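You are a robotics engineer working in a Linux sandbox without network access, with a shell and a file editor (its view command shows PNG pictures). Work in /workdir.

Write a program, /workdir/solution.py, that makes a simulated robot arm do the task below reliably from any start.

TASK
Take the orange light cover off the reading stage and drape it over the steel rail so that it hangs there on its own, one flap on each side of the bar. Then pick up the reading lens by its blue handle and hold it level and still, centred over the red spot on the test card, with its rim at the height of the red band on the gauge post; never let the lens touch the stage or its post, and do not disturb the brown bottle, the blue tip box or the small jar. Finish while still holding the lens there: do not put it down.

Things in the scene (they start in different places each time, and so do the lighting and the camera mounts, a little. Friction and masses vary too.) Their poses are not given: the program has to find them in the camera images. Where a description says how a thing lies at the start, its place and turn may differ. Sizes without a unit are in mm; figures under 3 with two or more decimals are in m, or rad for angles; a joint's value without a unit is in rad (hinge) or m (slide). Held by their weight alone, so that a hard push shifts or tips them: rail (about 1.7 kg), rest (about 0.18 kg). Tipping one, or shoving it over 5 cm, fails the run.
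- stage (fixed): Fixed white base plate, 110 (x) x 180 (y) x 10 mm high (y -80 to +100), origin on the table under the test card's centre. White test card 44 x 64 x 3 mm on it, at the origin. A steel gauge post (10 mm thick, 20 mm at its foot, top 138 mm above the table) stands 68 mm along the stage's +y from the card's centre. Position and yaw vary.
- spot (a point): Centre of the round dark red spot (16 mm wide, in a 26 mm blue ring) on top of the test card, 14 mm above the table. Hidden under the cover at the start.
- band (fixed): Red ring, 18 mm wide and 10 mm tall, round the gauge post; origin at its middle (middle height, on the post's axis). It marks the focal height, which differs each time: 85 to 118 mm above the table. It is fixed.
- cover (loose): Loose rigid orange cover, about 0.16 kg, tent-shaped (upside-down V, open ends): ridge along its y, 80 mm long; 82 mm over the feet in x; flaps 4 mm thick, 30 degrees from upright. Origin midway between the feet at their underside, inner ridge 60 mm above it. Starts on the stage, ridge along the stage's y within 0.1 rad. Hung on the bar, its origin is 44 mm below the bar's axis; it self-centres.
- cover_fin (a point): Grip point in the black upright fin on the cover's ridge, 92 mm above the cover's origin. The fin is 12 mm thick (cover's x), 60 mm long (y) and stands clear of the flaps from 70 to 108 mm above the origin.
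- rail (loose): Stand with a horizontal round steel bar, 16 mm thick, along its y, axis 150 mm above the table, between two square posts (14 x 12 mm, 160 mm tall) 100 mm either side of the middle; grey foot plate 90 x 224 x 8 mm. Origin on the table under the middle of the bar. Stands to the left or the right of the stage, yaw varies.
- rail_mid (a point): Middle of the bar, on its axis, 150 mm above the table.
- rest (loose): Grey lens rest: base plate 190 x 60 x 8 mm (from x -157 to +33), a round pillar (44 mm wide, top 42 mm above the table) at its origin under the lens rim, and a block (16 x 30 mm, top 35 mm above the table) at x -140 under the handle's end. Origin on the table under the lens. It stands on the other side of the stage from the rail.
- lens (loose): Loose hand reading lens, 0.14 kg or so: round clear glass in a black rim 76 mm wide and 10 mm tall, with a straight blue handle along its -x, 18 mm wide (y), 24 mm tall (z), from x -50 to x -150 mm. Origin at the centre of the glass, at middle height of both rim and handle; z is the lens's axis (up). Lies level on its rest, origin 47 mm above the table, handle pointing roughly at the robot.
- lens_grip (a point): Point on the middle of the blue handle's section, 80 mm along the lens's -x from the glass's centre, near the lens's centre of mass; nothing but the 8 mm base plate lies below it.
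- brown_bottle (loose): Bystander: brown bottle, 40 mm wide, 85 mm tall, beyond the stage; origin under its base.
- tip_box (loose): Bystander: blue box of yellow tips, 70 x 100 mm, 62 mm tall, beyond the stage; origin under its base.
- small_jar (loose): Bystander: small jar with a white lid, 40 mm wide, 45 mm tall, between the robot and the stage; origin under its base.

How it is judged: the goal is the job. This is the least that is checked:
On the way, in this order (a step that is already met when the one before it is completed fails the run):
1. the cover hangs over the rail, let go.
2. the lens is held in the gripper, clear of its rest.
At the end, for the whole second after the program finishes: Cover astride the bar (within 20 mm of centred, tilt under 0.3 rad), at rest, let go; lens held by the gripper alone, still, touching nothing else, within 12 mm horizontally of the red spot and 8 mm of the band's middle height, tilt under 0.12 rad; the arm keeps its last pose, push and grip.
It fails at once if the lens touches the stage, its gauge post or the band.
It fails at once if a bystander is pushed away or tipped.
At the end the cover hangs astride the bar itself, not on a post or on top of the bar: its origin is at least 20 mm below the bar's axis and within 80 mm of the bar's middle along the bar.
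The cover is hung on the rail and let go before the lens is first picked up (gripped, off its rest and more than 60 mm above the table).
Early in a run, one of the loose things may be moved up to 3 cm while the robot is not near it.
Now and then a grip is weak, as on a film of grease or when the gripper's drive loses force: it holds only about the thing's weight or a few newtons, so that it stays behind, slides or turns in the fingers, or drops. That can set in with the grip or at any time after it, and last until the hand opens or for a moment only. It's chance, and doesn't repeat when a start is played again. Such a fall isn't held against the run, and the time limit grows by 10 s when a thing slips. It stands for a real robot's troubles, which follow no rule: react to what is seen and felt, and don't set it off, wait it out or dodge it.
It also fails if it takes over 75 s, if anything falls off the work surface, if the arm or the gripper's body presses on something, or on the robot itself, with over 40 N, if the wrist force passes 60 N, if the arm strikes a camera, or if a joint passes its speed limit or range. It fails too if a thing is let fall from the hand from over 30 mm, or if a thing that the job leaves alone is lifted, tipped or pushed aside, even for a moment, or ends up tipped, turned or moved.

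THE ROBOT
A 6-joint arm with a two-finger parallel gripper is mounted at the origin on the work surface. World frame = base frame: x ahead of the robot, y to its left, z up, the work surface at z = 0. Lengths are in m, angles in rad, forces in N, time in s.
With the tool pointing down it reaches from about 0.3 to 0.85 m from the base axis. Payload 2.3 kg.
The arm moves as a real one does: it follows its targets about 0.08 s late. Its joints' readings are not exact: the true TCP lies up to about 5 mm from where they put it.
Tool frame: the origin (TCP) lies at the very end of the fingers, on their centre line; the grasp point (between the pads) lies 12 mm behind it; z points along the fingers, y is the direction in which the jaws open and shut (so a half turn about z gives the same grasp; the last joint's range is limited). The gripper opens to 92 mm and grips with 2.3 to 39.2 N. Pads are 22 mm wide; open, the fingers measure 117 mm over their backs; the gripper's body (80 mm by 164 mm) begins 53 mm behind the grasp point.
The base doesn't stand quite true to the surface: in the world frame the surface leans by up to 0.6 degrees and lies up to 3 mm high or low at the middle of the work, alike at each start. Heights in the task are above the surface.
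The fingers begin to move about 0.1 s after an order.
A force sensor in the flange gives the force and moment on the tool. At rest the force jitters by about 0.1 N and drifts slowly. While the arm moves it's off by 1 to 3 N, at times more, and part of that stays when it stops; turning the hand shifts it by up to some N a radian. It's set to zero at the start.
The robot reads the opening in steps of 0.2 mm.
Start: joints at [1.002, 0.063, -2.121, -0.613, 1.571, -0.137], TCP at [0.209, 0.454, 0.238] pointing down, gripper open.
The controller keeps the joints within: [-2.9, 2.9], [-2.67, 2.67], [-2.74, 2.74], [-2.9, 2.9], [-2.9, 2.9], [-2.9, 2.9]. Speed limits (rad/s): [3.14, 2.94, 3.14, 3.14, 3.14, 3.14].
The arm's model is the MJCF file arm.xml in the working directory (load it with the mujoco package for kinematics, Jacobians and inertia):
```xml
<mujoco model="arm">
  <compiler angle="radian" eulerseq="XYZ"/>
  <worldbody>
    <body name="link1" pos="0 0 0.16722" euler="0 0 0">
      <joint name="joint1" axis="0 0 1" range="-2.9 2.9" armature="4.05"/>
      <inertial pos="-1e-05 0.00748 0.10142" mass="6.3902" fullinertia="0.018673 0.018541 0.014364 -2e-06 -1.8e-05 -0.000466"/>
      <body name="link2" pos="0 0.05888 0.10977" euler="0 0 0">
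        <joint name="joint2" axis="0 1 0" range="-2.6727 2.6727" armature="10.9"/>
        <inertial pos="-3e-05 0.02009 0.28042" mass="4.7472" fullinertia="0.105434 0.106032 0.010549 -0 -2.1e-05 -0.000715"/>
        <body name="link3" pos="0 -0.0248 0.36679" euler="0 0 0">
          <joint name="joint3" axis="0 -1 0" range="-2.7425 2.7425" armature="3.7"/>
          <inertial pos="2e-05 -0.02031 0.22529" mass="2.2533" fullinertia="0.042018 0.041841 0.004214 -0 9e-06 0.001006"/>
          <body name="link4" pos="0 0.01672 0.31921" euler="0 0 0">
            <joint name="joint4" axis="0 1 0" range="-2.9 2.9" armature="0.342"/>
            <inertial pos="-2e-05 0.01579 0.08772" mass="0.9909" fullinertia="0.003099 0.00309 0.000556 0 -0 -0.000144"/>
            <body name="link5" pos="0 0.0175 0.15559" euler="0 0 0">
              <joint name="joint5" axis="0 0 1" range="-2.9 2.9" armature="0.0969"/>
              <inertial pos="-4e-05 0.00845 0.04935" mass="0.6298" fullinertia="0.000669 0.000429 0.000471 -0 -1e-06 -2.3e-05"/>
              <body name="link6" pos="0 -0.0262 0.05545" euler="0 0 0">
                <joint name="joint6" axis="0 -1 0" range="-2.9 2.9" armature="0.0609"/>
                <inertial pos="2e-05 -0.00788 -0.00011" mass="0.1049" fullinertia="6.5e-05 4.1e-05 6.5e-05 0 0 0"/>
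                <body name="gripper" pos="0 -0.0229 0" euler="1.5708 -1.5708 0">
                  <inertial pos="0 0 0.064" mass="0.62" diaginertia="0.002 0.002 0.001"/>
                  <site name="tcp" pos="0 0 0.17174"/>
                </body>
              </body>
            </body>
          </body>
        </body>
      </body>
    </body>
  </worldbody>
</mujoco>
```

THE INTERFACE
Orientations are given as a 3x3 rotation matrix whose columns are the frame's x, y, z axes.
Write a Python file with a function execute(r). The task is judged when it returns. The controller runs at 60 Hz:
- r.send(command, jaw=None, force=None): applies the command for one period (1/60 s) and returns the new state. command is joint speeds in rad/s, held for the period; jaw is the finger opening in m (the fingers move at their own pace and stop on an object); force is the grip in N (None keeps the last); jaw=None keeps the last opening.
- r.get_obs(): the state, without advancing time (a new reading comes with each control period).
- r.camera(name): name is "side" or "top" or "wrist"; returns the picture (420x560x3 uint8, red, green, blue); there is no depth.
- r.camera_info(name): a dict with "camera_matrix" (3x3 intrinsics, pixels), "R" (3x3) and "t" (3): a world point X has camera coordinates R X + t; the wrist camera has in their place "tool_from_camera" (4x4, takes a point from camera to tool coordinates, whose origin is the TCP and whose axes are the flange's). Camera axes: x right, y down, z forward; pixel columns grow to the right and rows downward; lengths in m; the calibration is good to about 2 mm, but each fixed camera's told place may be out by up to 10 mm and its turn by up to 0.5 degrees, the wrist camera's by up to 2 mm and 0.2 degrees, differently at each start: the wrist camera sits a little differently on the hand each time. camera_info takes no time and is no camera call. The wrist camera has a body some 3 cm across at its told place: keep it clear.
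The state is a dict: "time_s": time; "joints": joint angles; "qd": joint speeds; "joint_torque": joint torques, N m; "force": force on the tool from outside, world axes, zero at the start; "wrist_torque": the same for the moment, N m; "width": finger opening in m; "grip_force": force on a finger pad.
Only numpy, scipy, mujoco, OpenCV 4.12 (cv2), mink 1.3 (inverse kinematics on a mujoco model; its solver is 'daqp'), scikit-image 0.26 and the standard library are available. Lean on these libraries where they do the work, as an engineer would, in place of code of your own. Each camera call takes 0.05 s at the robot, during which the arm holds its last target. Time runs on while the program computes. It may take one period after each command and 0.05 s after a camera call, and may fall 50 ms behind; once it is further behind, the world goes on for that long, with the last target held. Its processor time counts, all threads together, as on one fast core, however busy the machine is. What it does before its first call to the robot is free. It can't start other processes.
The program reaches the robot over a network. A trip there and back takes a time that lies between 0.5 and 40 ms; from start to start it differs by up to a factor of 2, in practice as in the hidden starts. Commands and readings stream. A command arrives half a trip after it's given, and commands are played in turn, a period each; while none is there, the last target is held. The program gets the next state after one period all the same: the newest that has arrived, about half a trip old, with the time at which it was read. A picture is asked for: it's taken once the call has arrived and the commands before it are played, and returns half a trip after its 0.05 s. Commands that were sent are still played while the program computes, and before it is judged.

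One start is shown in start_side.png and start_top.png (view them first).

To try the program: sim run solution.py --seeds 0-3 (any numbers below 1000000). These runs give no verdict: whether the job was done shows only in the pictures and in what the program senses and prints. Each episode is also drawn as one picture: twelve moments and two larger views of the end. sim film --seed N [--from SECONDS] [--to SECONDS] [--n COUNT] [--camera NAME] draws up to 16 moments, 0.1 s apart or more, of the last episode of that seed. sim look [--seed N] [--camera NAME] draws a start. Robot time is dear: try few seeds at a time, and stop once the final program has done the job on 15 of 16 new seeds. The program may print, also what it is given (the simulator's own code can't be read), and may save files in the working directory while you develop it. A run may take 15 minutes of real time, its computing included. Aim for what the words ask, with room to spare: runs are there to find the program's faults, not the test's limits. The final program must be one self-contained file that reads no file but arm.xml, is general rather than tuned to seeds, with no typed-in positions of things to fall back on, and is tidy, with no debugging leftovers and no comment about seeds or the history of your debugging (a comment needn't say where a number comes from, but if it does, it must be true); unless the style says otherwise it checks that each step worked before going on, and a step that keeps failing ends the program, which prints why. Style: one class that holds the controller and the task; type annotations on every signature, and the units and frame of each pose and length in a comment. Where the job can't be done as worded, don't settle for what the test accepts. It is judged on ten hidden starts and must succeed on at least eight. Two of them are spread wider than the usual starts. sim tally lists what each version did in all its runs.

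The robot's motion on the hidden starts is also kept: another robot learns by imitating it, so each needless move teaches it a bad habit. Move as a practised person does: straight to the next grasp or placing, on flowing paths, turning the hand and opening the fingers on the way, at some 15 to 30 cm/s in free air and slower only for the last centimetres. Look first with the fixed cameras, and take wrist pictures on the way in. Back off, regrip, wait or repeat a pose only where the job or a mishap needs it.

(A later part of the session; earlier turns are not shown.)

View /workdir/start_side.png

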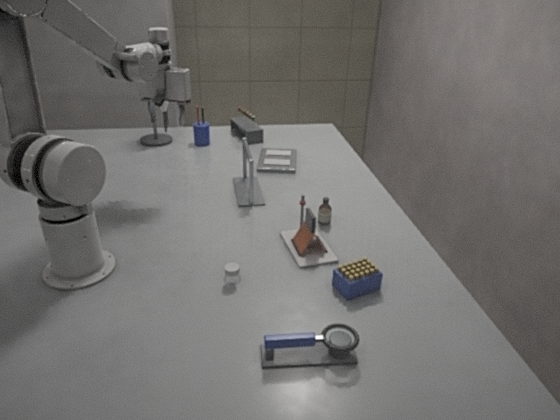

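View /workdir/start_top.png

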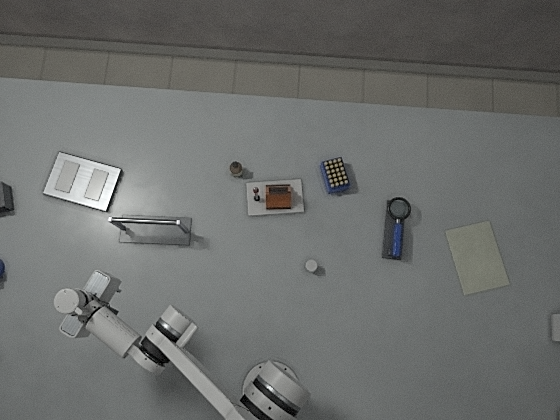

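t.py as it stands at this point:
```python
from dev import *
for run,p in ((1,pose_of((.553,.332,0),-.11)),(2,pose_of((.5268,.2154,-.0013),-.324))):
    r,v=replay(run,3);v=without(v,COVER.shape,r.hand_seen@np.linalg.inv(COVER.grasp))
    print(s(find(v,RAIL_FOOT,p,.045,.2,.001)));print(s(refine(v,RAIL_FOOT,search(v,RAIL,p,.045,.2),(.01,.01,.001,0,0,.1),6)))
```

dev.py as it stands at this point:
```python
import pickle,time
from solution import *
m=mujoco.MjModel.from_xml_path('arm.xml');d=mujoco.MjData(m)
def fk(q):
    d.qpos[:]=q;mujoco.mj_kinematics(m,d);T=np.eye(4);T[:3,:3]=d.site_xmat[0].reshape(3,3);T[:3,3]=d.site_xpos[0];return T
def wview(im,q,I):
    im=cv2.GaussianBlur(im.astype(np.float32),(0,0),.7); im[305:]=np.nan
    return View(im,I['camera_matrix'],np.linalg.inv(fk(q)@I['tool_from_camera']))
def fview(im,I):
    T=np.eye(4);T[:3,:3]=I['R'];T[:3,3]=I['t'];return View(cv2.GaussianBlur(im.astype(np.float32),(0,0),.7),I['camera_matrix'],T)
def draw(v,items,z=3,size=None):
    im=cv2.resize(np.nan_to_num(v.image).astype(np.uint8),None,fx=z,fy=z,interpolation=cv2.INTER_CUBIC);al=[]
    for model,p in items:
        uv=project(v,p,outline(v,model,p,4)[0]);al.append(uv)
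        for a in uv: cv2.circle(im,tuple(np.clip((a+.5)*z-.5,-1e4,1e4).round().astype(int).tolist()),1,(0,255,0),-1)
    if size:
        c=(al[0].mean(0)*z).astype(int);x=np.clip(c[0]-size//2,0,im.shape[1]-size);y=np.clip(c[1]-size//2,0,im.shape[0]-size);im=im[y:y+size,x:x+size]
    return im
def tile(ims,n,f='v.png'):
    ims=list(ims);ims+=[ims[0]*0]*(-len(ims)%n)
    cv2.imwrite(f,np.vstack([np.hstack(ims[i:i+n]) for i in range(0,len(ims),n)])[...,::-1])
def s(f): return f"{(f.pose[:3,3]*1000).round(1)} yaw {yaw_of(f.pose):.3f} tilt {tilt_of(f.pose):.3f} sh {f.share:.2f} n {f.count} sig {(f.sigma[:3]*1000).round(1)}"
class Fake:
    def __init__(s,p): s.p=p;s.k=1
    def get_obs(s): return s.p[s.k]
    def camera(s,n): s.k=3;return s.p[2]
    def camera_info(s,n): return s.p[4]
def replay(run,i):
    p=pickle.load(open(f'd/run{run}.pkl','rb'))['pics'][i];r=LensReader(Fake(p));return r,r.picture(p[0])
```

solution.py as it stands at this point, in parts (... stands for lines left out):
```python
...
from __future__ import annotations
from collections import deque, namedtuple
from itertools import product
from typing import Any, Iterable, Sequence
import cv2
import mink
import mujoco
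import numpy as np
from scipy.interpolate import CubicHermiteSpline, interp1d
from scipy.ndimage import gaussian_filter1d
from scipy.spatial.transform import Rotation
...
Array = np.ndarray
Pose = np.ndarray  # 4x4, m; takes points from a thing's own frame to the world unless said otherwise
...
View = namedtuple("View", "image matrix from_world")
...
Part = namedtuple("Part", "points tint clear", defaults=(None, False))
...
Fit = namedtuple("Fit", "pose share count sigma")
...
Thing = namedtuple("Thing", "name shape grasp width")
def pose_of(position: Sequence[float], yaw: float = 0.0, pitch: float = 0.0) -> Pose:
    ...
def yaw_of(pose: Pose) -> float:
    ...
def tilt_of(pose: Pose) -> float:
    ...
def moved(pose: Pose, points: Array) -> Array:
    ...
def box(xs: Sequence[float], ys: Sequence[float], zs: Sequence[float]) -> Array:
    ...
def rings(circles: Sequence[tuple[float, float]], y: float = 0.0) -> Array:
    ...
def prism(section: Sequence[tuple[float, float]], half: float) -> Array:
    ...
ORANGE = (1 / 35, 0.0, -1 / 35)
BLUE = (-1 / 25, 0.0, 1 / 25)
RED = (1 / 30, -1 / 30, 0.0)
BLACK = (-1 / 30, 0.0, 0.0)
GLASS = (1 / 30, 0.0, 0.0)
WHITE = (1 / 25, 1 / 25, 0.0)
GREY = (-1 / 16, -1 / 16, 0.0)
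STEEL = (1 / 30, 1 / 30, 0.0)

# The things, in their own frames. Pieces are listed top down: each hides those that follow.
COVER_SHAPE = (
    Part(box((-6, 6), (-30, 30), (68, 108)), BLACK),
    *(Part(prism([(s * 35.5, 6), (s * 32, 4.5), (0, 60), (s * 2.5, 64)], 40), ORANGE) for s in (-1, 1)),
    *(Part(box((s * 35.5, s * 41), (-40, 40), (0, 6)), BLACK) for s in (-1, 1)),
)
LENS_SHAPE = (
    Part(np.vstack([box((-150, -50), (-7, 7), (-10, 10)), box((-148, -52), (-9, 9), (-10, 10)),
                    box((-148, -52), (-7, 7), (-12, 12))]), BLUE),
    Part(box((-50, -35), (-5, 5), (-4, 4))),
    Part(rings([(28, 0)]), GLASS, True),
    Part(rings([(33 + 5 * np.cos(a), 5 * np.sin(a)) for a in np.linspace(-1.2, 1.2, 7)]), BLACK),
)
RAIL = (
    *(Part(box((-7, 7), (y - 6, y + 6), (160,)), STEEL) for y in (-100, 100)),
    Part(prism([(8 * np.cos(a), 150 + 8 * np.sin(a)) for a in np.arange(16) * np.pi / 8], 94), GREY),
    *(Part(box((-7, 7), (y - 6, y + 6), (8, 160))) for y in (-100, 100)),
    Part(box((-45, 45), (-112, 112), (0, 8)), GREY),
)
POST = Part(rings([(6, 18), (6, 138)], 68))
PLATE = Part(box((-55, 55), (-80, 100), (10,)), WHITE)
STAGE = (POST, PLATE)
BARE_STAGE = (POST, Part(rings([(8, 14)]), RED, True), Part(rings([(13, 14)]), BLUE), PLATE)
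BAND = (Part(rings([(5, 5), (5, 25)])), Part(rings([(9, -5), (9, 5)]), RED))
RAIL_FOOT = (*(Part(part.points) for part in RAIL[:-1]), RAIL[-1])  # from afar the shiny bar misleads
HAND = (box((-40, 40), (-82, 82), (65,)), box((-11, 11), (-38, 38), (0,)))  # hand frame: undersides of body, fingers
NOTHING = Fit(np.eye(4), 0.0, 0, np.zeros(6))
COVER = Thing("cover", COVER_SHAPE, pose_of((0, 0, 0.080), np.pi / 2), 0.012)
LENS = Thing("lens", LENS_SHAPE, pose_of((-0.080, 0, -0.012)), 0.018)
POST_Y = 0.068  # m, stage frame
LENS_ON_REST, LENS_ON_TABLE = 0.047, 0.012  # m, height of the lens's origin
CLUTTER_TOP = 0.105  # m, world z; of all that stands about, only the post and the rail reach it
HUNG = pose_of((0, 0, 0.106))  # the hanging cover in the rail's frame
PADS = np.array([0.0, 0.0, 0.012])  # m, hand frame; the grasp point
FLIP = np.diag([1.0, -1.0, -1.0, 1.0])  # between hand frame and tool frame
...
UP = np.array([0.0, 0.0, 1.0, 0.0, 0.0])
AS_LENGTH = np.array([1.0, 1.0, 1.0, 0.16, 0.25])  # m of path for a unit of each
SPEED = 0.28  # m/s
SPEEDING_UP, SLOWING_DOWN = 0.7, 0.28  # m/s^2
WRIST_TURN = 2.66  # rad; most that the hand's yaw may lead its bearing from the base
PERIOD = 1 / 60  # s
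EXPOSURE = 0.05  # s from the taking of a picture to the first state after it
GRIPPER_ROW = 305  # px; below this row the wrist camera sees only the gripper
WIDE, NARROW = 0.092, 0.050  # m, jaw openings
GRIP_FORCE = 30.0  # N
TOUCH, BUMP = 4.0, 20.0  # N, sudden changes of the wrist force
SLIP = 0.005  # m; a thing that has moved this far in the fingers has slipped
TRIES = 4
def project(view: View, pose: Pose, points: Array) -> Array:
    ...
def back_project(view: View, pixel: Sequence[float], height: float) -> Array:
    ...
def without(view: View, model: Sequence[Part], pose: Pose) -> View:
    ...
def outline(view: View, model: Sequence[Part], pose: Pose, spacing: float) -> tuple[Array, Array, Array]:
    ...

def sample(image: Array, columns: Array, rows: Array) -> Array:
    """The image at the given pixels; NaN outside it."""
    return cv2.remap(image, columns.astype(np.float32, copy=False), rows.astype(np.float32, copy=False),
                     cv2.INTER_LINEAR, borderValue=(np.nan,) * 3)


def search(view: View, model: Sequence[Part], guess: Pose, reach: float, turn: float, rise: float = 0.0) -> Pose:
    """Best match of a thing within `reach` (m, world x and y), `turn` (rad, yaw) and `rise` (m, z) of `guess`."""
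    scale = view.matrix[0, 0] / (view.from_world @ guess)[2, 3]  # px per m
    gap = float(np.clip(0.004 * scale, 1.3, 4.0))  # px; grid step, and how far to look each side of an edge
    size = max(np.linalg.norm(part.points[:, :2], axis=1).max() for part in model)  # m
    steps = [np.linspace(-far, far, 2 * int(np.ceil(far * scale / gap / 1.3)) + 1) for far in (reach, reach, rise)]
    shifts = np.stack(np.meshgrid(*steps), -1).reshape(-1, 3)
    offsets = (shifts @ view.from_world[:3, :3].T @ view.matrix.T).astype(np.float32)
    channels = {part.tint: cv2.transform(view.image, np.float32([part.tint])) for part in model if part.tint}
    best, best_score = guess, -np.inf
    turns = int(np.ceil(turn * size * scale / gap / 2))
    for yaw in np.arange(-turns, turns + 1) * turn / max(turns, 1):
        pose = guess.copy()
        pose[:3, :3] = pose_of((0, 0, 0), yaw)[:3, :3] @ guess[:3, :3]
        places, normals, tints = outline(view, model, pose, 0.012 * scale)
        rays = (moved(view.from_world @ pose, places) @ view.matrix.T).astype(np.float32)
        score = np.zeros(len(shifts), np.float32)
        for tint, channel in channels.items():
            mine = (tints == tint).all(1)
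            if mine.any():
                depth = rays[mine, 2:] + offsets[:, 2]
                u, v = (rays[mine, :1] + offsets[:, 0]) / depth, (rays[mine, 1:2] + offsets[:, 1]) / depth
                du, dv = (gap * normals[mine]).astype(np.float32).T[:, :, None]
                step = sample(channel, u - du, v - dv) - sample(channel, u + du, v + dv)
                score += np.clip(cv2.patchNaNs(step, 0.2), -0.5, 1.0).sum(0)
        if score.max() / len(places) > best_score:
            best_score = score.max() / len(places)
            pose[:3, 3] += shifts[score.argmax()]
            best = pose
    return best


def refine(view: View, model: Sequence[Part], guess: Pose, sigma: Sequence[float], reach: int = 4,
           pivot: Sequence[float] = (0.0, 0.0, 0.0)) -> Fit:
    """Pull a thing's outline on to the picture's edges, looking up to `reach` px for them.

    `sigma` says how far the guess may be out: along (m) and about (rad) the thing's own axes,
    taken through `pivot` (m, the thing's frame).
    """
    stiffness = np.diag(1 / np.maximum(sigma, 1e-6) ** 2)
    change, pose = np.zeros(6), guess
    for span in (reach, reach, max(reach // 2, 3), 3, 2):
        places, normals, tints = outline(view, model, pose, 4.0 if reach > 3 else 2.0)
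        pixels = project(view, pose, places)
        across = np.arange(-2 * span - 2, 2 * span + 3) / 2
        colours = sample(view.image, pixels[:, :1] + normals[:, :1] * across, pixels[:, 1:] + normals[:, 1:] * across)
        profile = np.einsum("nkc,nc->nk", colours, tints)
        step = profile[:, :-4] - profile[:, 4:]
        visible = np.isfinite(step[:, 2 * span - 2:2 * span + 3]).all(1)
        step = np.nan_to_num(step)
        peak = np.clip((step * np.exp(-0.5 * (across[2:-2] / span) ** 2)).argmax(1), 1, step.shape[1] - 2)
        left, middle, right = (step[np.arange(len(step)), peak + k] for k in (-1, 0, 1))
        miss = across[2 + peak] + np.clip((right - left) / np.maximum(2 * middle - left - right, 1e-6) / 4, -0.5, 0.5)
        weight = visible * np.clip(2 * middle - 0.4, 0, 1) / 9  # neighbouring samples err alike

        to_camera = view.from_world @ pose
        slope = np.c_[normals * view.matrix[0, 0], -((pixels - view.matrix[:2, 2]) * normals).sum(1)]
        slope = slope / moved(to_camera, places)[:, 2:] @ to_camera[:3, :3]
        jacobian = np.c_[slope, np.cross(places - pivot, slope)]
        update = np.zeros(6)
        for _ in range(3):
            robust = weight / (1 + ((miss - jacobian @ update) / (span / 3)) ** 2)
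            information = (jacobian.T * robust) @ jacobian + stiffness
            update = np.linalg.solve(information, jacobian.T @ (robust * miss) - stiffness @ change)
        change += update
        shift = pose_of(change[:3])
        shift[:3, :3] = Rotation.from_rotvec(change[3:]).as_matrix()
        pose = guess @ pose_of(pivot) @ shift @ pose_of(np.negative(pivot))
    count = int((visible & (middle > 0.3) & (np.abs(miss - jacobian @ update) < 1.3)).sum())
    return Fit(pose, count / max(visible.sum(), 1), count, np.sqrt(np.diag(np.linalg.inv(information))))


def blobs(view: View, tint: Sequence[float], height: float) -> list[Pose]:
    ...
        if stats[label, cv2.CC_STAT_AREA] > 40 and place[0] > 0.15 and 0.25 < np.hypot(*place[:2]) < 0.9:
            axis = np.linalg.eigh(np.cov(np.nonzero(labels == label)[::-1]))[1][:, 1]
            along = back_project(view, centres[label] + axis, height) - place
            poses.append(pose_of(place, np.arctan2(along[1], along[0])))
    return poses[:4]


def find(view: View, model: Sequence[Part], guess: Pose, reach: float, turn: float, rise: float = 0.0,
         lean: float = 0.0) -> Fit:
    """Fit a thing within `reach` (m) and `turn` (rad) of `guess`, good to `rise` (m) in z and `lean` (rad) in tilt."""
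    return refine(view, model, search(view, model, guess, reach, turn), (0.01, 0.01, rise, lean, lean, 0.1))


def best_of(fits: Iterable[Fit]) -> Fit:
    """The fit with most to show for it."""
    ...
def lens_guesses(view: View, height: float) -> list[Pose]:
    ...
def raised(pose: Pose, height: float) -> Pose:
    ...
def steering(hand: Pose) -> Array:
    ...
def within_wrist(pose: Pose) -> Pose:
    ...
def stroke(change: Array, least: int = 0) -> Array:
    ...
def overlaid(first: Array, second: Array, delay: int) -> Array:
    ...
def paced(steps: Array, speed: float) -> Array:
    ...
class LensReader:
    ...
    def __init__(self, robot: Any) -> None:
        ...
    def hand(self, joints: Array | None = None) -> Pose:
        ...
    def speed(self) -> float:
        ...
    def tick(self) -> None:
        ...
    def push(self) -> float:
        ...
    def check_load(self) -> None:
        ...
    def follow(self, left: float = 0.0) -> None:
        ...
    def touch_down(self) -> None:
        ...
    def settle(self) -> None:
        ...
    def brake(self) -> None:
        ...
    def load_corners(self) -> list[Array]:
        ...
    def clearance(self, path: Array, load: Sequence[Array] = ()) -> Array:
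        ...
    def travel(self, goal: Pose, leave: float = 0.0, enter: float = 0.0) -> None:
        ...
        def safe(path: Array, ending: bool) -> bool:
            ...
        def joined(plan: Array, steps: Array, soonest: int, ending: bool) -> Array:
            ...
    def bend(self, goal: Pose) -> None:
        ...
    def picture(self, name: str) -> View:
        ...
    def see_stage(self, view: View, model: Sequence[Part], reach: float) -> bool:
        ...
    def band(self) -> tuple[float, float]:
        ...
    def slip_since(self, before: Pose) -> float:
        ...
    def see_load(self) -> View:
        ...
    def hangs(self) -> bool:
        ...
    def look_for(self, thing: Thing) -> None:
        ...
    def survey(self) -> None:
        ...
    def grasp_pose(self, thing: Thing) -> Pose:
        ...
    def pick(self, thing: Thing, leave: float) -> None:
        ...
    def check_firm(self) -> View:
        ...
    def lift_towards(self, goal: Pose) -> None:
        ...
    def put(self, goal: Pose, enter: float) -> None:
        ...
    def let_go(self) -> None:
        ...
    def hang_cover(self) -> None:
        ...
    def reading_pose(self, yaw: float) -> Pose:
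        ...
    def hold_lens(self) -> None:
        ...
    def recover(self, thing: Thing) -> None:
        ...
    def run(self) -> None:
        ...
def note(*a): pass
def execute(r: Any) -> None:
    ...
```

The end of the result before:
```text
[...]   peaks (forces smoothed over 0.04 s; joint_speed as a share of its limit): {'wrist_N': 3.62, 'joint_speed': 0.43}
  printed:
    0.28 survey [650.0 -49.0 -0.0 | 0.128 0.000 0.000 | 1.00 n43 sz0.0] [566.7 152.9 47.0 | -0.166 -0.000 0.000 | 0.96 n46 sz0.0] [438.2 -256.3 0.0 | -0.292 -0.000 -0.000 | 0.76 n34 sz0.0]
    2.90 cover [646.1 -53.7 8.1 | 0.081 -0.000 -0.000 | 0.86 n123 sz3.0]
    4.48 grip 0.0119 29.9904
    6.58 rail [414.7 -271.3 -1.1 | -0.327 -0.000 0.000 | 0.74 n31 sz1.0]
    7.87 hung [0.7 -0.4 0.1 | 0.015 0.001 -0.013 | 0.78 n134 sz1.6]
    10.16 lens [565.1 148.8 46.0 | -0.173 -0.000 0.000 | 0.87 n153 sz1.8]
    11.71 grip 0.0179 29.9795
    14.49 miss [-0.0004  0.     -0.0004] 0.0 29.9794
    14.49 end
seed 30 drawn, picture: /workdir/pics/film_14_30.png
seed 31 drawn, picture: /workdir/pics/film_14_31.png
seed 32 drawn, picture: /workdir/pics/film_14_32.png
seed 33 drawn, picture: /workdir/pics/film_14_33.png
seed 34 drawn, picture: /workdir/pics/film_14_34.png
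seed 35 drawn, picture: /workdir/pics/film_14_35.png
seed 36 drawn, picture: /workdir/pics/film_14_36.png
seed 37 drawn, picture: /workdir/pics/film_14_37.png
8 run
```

```bash
cd /workdir; grep -E '^seed .*ran|saved' o1.txt | cut -c1-20 | paste - -; cat > t.py <<'E'
from dev import *
import re
ims=[]
for blk in open('o1.txt').read().split('seed ')[1:9]:
    run=int(re.search(r'saved (\d+)',blk)[1]);mm=re.search(r'([\d.]+) rail \[(\S+) (\S+) (\S+) \| (\S+)',blk)
    P=pickle.load(open(f'd/run{run}.pkl','rb'))['pics'];i=np.argmin([abs(p[3]['time_s']-float(mm[1])) for p in P])
    r,v=replay(run,i);ims.append(draw(v,[(RAIL,pose_of([float(mm[k])/1000 for k in (2,3,4)],float(mm[5])))],2)[:640,280:800])
tile(ims,4)
E
python t.py
```

View /workdir/v.png

View /workdir/pics/film_14_33.png

```text
seed 30: ran (16.26 	    saved 4
seed 31: ran (39.62 	    saved 8
seed 32: ran (16.39 	    saved 5
seed 33: ran (10.92 	    saved 3
seed 34: ran (16.95 	    saved 6
seed 35: ran (19.99 	    saved 9
seed 36: ran (16.18 	    saved 7
seed 37: ran (15.98 	    saved 10
```

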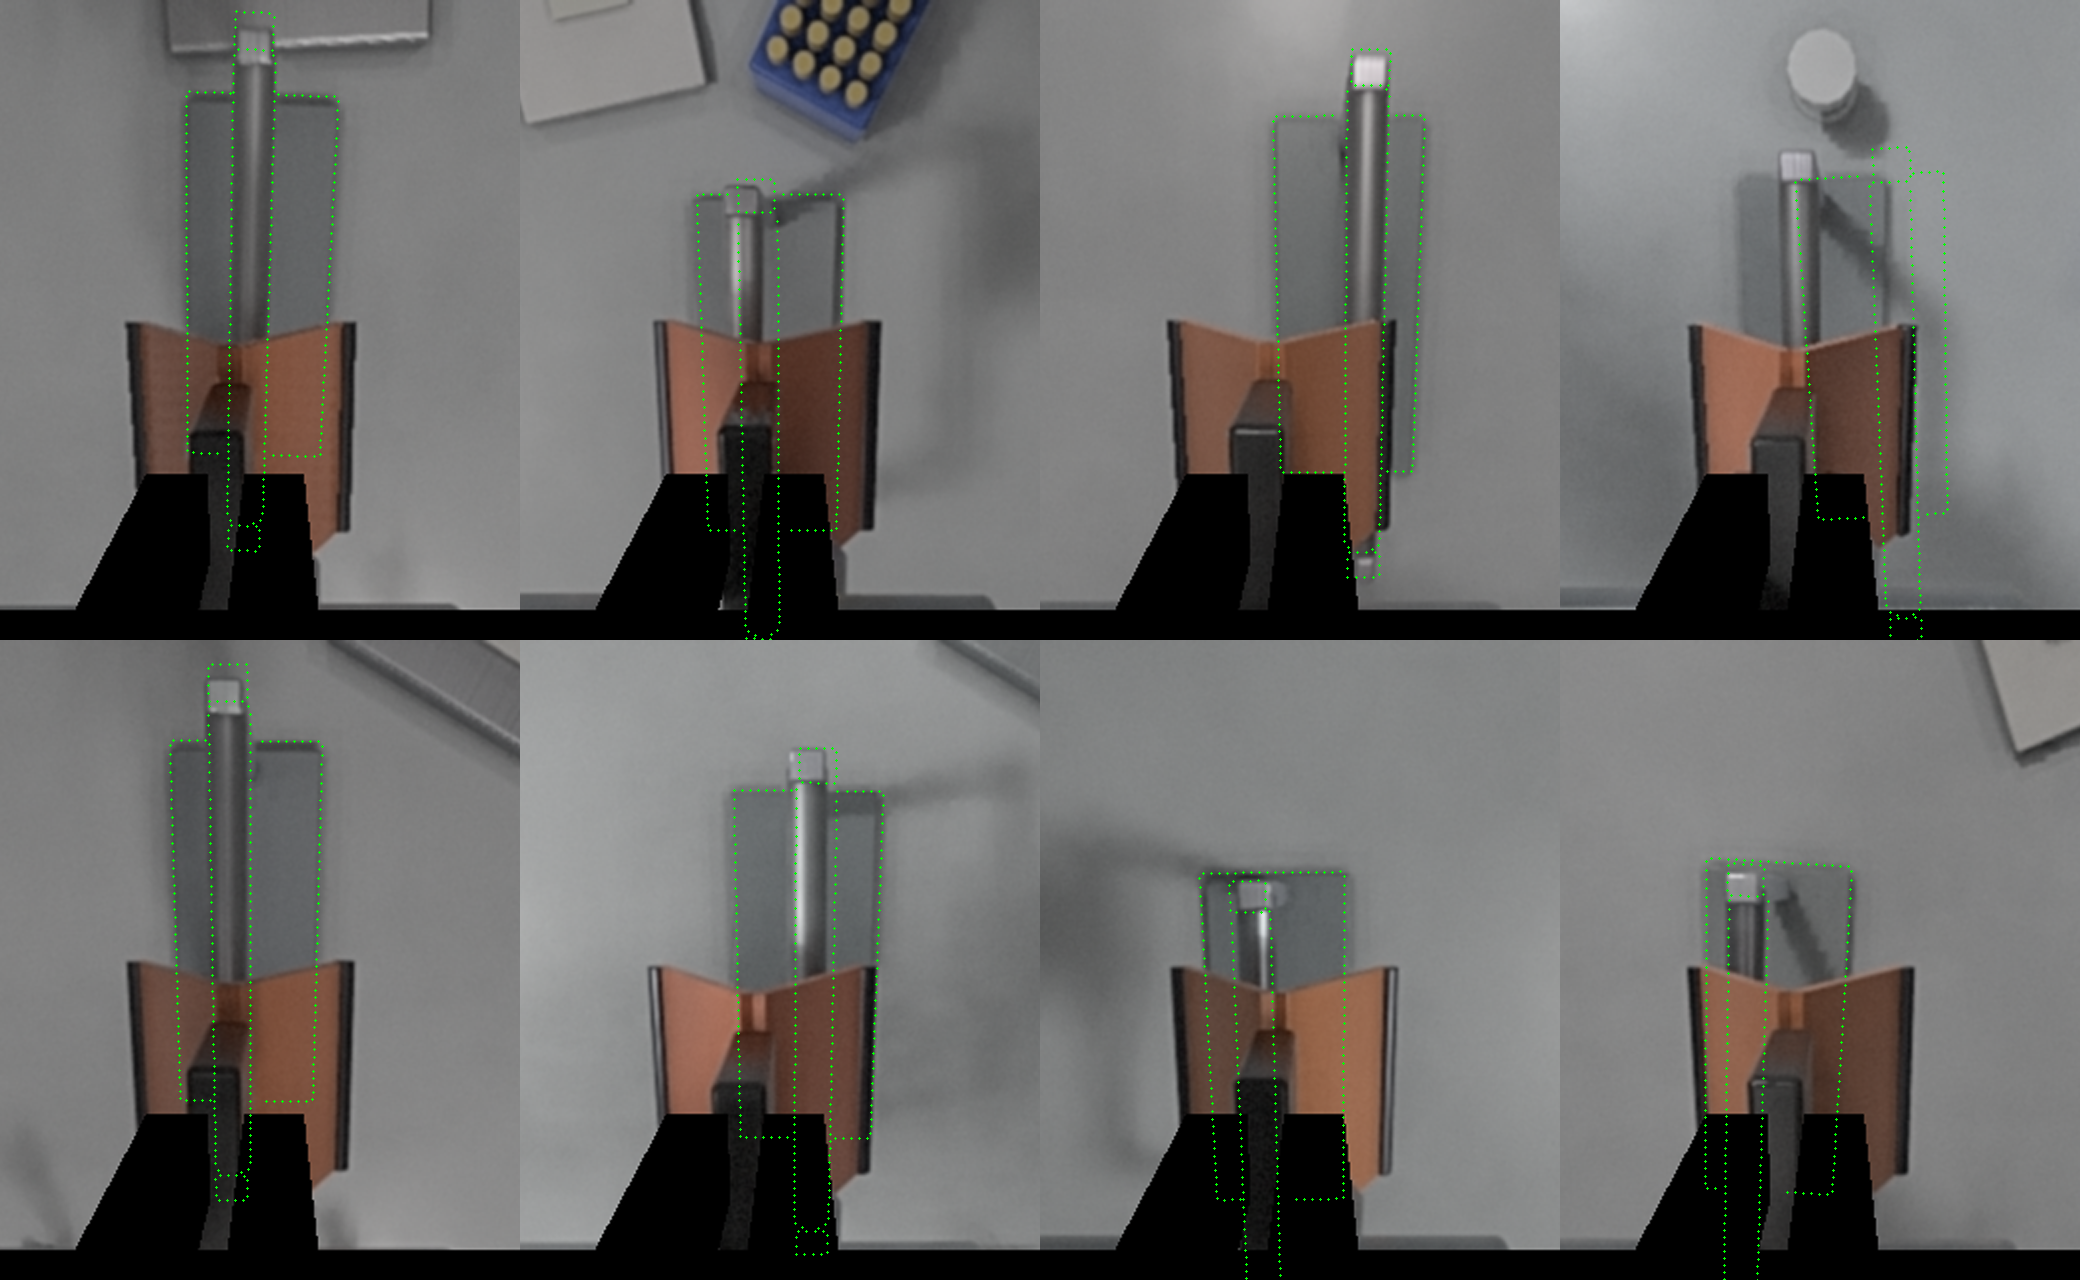

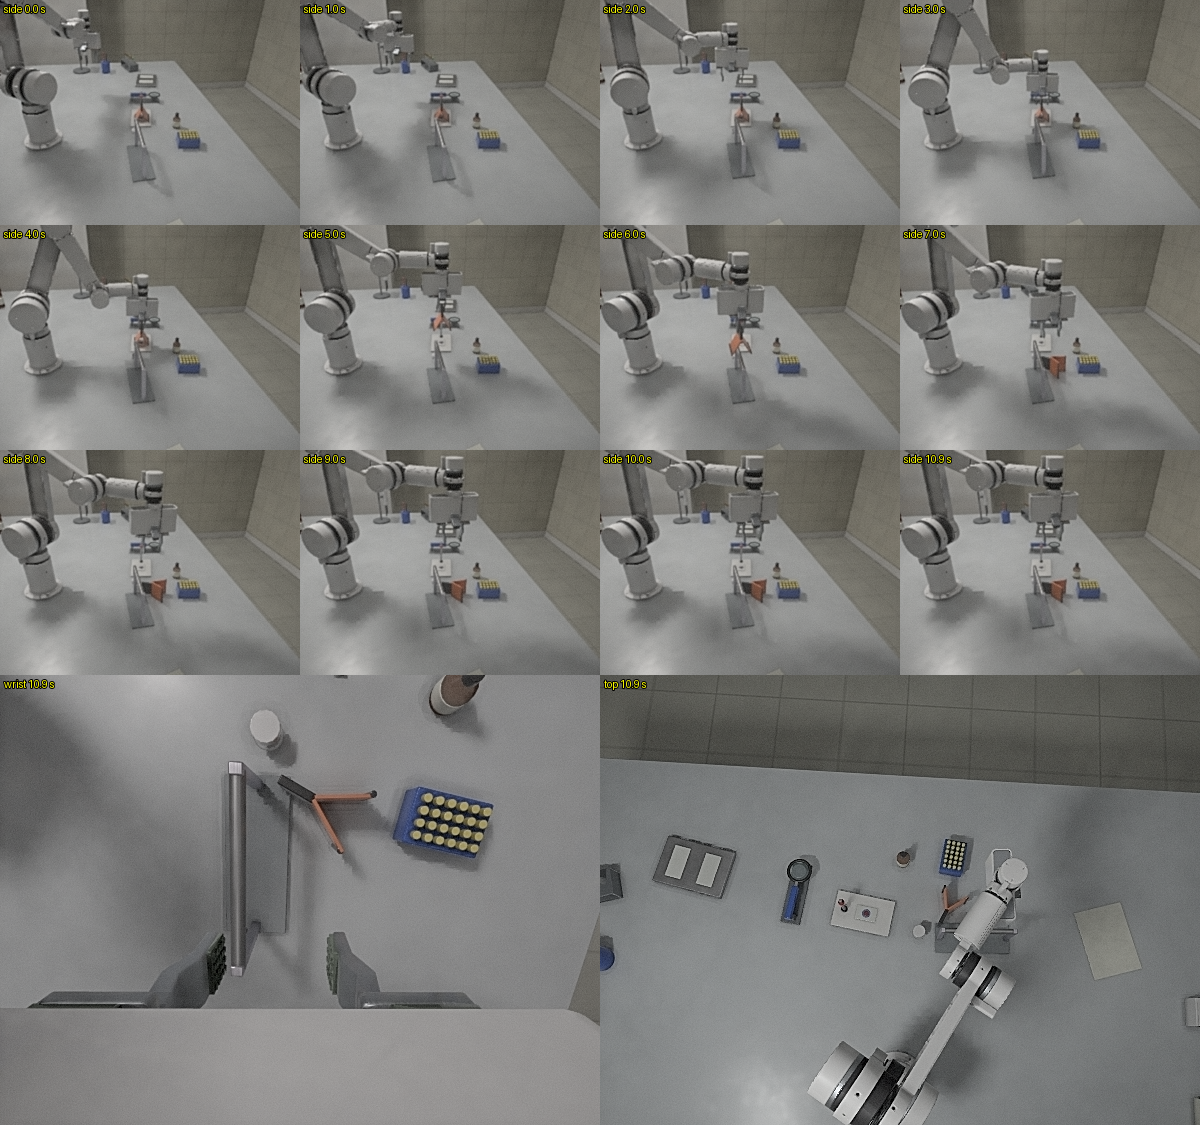

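```bash
cd /workdir; python - <<'E'
s=open('solution.py').read()
def rep(a,b):
    global s
    assert s.count(a)==1,a
    s=s.replace(a,b)
rep("STEEL = (1 / 30, 1 / 30, 0.0)","STEEL = (1 / 20, 1 / 20, 0.0)  # counts whether lighter or darker")
rep('''turn: float, rise: float = 0.0) -> Pose:
    """Best match of a thing within `reach` (m, world x and y), `turn` (rad, yaw) and `rise` (m, z) of `guess`."""''','''turn: float, rise: float = 0.0,
           grain: float = 0.004) -> Pose:
    """Best match of a thing, to `grain` (m), within `reach` (m, world x, y), `turn` (rad) and `rise` (m) of `guess`."""''')
rep("np.clip(0.004 * scale","np.clip(grain * scale")
rep("                score += np.clip(cv2.patchNaNs(step, 0.2)","                step = np.abs(step) if tint == STEEL else step\n                score += np.clip(cv2.patchNaNs(step, 0.2)")
rep("        visible = np.isfinite(","        step = np.where((tints == STEEL).all(1)[:, None], np.abs(step), step)\n        visible = np.isfinite(")
open('solution.py','w').write(s)
E
cat > railset.py <<'E'
from dev import *
import re
def load(files):
  out=[]
  for fn in files:
    for blk in re.split(r'seed (?=\d+: )',open(fn).read())[1:]:
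        run=int(re.search(r'saved (\d+)',blk)[1]);ms=list(re.finditer(r'([\d.]+) rail \[(\S+) (\S+) (\S+) \| (\S+)',blk))
        h=re.search(r'hung \[(\S+) (\S+) (\S+) \| (\S+) (\S+)',blk);P=pickle.load(open(f'd/run{run}.pkl','rb'))['pics']
        po=lambda mm:pose_of([float(mm[k])/1000 for k in (2,3,4)],float(mm[5]))
        truth=po(ms[-1])@pose_of((float(h[1])/1000+.044*float(h[5]),0,0),float(h[4])) if h else pose_of((.438,-.213,-.0025),.03)
        for mm in ms[:3]:
            i=np.argmin([abs(p[3]['time_s']-float(mm[1])) for p in P]);r,v=replay(run,i)
            r.load=COVER;r.held=r.gripped=np.linalg.inv(COVER.grasp);r.robot.k=1;r.state=r.robot.get_obs()
            out.append((blk.split(':')[0],r.see_load(),truth))
  return out
E
cat > o0.txt <<'E'
seed 5: 
    6.82 rail [496.8 232.4 -1.3 | -0.324 -0.000 0.000 | 0.65 n75 sz1.0]
    8.15 hung [0.5 0.7 -0.6 | -0.004 0.003 -0.001 | 0.76 n128 sz1.7]
saved 2
seed 6: 
    6.48 rail [584.2 334.6 -0.1 | -0.122 0.000 -0.000 | 0.54 n78 sz1.0]
    7.67 hung [-7.1 1.2 0.7 | -0.005 0.094 -0.002 | 0.82 n144 sz1.4]
saved 1
E
cat > t.py <<'E'
from railset import *
S=load(['o0.txt','o1.txt'])
U=tuple(Part(p.points,STEEL if p.tint else None) for p in RAIL)
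M=U[:-1]+(RAIL[-1],)
rng=np.random.default_rng(0);ims=[]
for sd,v,T in S:
    row=[]
    for name,mod,gr in (('M4',M,.004),('U4',U,.004),('M2',M,.002),('U1',U,.001)):
        E=[]
        for k in range(4):
            g=T@pose_of((*rng.uniform(-.03,.03,2),0),rng.uniform(-.03,.03));t=time.process_time()
            p=search(v,mod,g,.045,.06,0,gr);p=search(v,U,p,.008,.03,0,.001);dt=time.process_time()-t
            f=refine(v,U,p,(.002,.002,.001,0,0,.02),2);e=np.linalg.inv(T)@f.pose;E.append(round(e[0,3]*1000,1))
        row.append(f'{name} {np.array(E)} y{e[1,3]*1000:.0f} a{yaw_of(e):.2f} {f.share:.2f} {f.count} {dt*1000:.0f}ms')
    print(sd,' | '.join(row));ims.append(draw(v,[(U,f.pose)],2)[:450,330:730])
tile(ims,4)
E
python t.py
```

View /workdir/v.png

```text
5 M4 [-0.7 -0.7 -0.7 -0.7] y-0 a0.00 0.81 162 9ms | U4 [-0.7 -0.7 -0.7 -0.7] y-0 a0.00 0.81 162 8ms | M2 [-0.7 -0.7 -0.7 -0.7] y-0 a0.00 0.81 162 19ms | U1 [-0.6 -0.7 -0.7 -0.7] y-0 a0.00 0.81 162 27ms
6 M4 [0.5 0.4 0.5 0.5] y0 a0.04 0.60 151 9ms | U4 [ 0.3 -0.2  0.4  0.2] y0 a0.04 0.55 138 8ms | M2 [ 0.4 -0.3 -0.3  0.4] y0 a0.04 0.58 146 19ms | U1 [ 0.9 -0.   0.6 -0.3] y0 a0.04 0.55 132 28ms
30 M4 [-0.4 -0.4 -0.3 -0.2] y-5 a0.01 0.80 194 8ms | U4 [-0.5 -0.4 -0.4 -0.4] y26 a0.01 0.77 190 8ms | M2 [-0.3 -0.4 -0.3 -0.2] y-5 a0.01 0.81 196 18ms | U1 [-0.3 -0.3 -0.4 -0.4] y-5 a0.00 0.79 192 29ms
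31 M4 [29.1 -3.7  0.4  1. ] y-0 a0.04 0.47 69 8ms | U4 [-4.7  0.3 -2.1  4.2] y-1 a0.08 0.58 86 8ms | M2 [-5.8 -3.2 -3.2 28.9] y68 a-0.02 0.44 109 17ms | U1 [-3.1 -2.9 -3.4 -4.4] y-2 a-0.02 0.62 91 31ms
31 M4 [ 6.  -5.6 -2.2  2.2] y62 a-0.07 0.45 112 8ms | U4 [-2.8 -3.7 -2.7 -2.7] y-0 a0.01 0.79 110 8ms | M2 [-6.  38.7 -2.  -4.9] y-1 a-0.02 0.66 92 18ms | U1 [-3.2 -4.  -4.7 -5.8] y-1 a-0.03 0.67 93 28ms
31 M4 [-2.3 -3.3 23.8 -2.4] y-1 a0.01 0.60 83 8ms | U4 [23.7 -3.1 -3.6 -3.3] y67 a0.05 0.44 108 8ms | M2 [-4.5 -4.5 -2.8 -4.5] y-0 a-0.02 0.58 82 16ms | U1 [-2.7 -3.7 -4.8 -4.4] y-0 a-0.02 0.61 86 25ms
32 M4 [0.7 0.7 0.7 0.6] y9 a0.00 0.77 218 8ms | U4 [0.7 0.7 0.7 0.7] y-2 a0.01 0.77 213 9ms | M2 [0.7 0.7 0.7 0.7] y-1 a0.00 0.81 224 17ms | U1 [0.8 0.7 0.7 0.7] y-1 a0.00 0.80 220 25ms
33 M4 [-1.  -1.8 -0.7 -2.1] y7 a-0.03 0.86 148 8ms | U4 [-0.3 -0.8 -0.8 -2.4] y8 a-0.03 0.87 150 8ms | M2 [-0.9 -0.9 -0.4 -0.6] y8 a-0.01 0.81 140 16ms | U1 [-1.4 -1.2 -0.7 -0.3] y8 a-0.00 0.79 137 26ms
34 M4 [0.5 0.5 0.3 0.3] y-5 a0.00 0.78 182 8ms | U4 [0.6 0.3 0.  0.4] y-4 a0.00 0.76 177 8ms | M2 [0.2 0.4 0.3 0.4] y-5 a0.00 0.78 181 20ms | U1 [0.2 0.4 0.2 0.4] y-4 a0.00 0.75 174 35ms
35 M4 [-2.2  2.6 -2.4 -2.4] y0 a-0.02 0.72 141 8ms | U4 [-2.4 -1.9 -2.4 -2.2] y0 a-0.01 0.72 141 8ms | M2 [-1.9 -2.   1.5 -2.5] y0 a-0.02 0.73 143 19ms | U1 [-2.4 -3.3  3.4 -2.2] y0 a-0.01 0.71 140 31ms
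36 M4 [-7.3 -7.6 -2.7  1.4] y0 a0.03 0.67 86 8ms | U4 [  0.3 -48.4 -47.8  -0.5] y0 a0.00 0.70 89 8ms | M2 [-2.7 -2.6 -3.4 -4.3] y1 a-0.03 0.65 84 17ms | U1 [-2.9  0.9 -4.1 -4.2] y1 a-0.03 0.58 75 26ms
37 M4 [-2.5 -3.7 -2.9 -1.9] y-0 a-0.02 0.76 100 8ms | U4 [-3.7 -0.3  0.5 -0.5] y-0 a0.00 0.67 89 8ms | M2 [-4.2  0.1 -4.4 -0.4] y-0 a0.00 0.67 89 16ms | U1 [-0.8  0.1 -0.5 -4.2] y1 a-0.04 0.75 99 25ms
```

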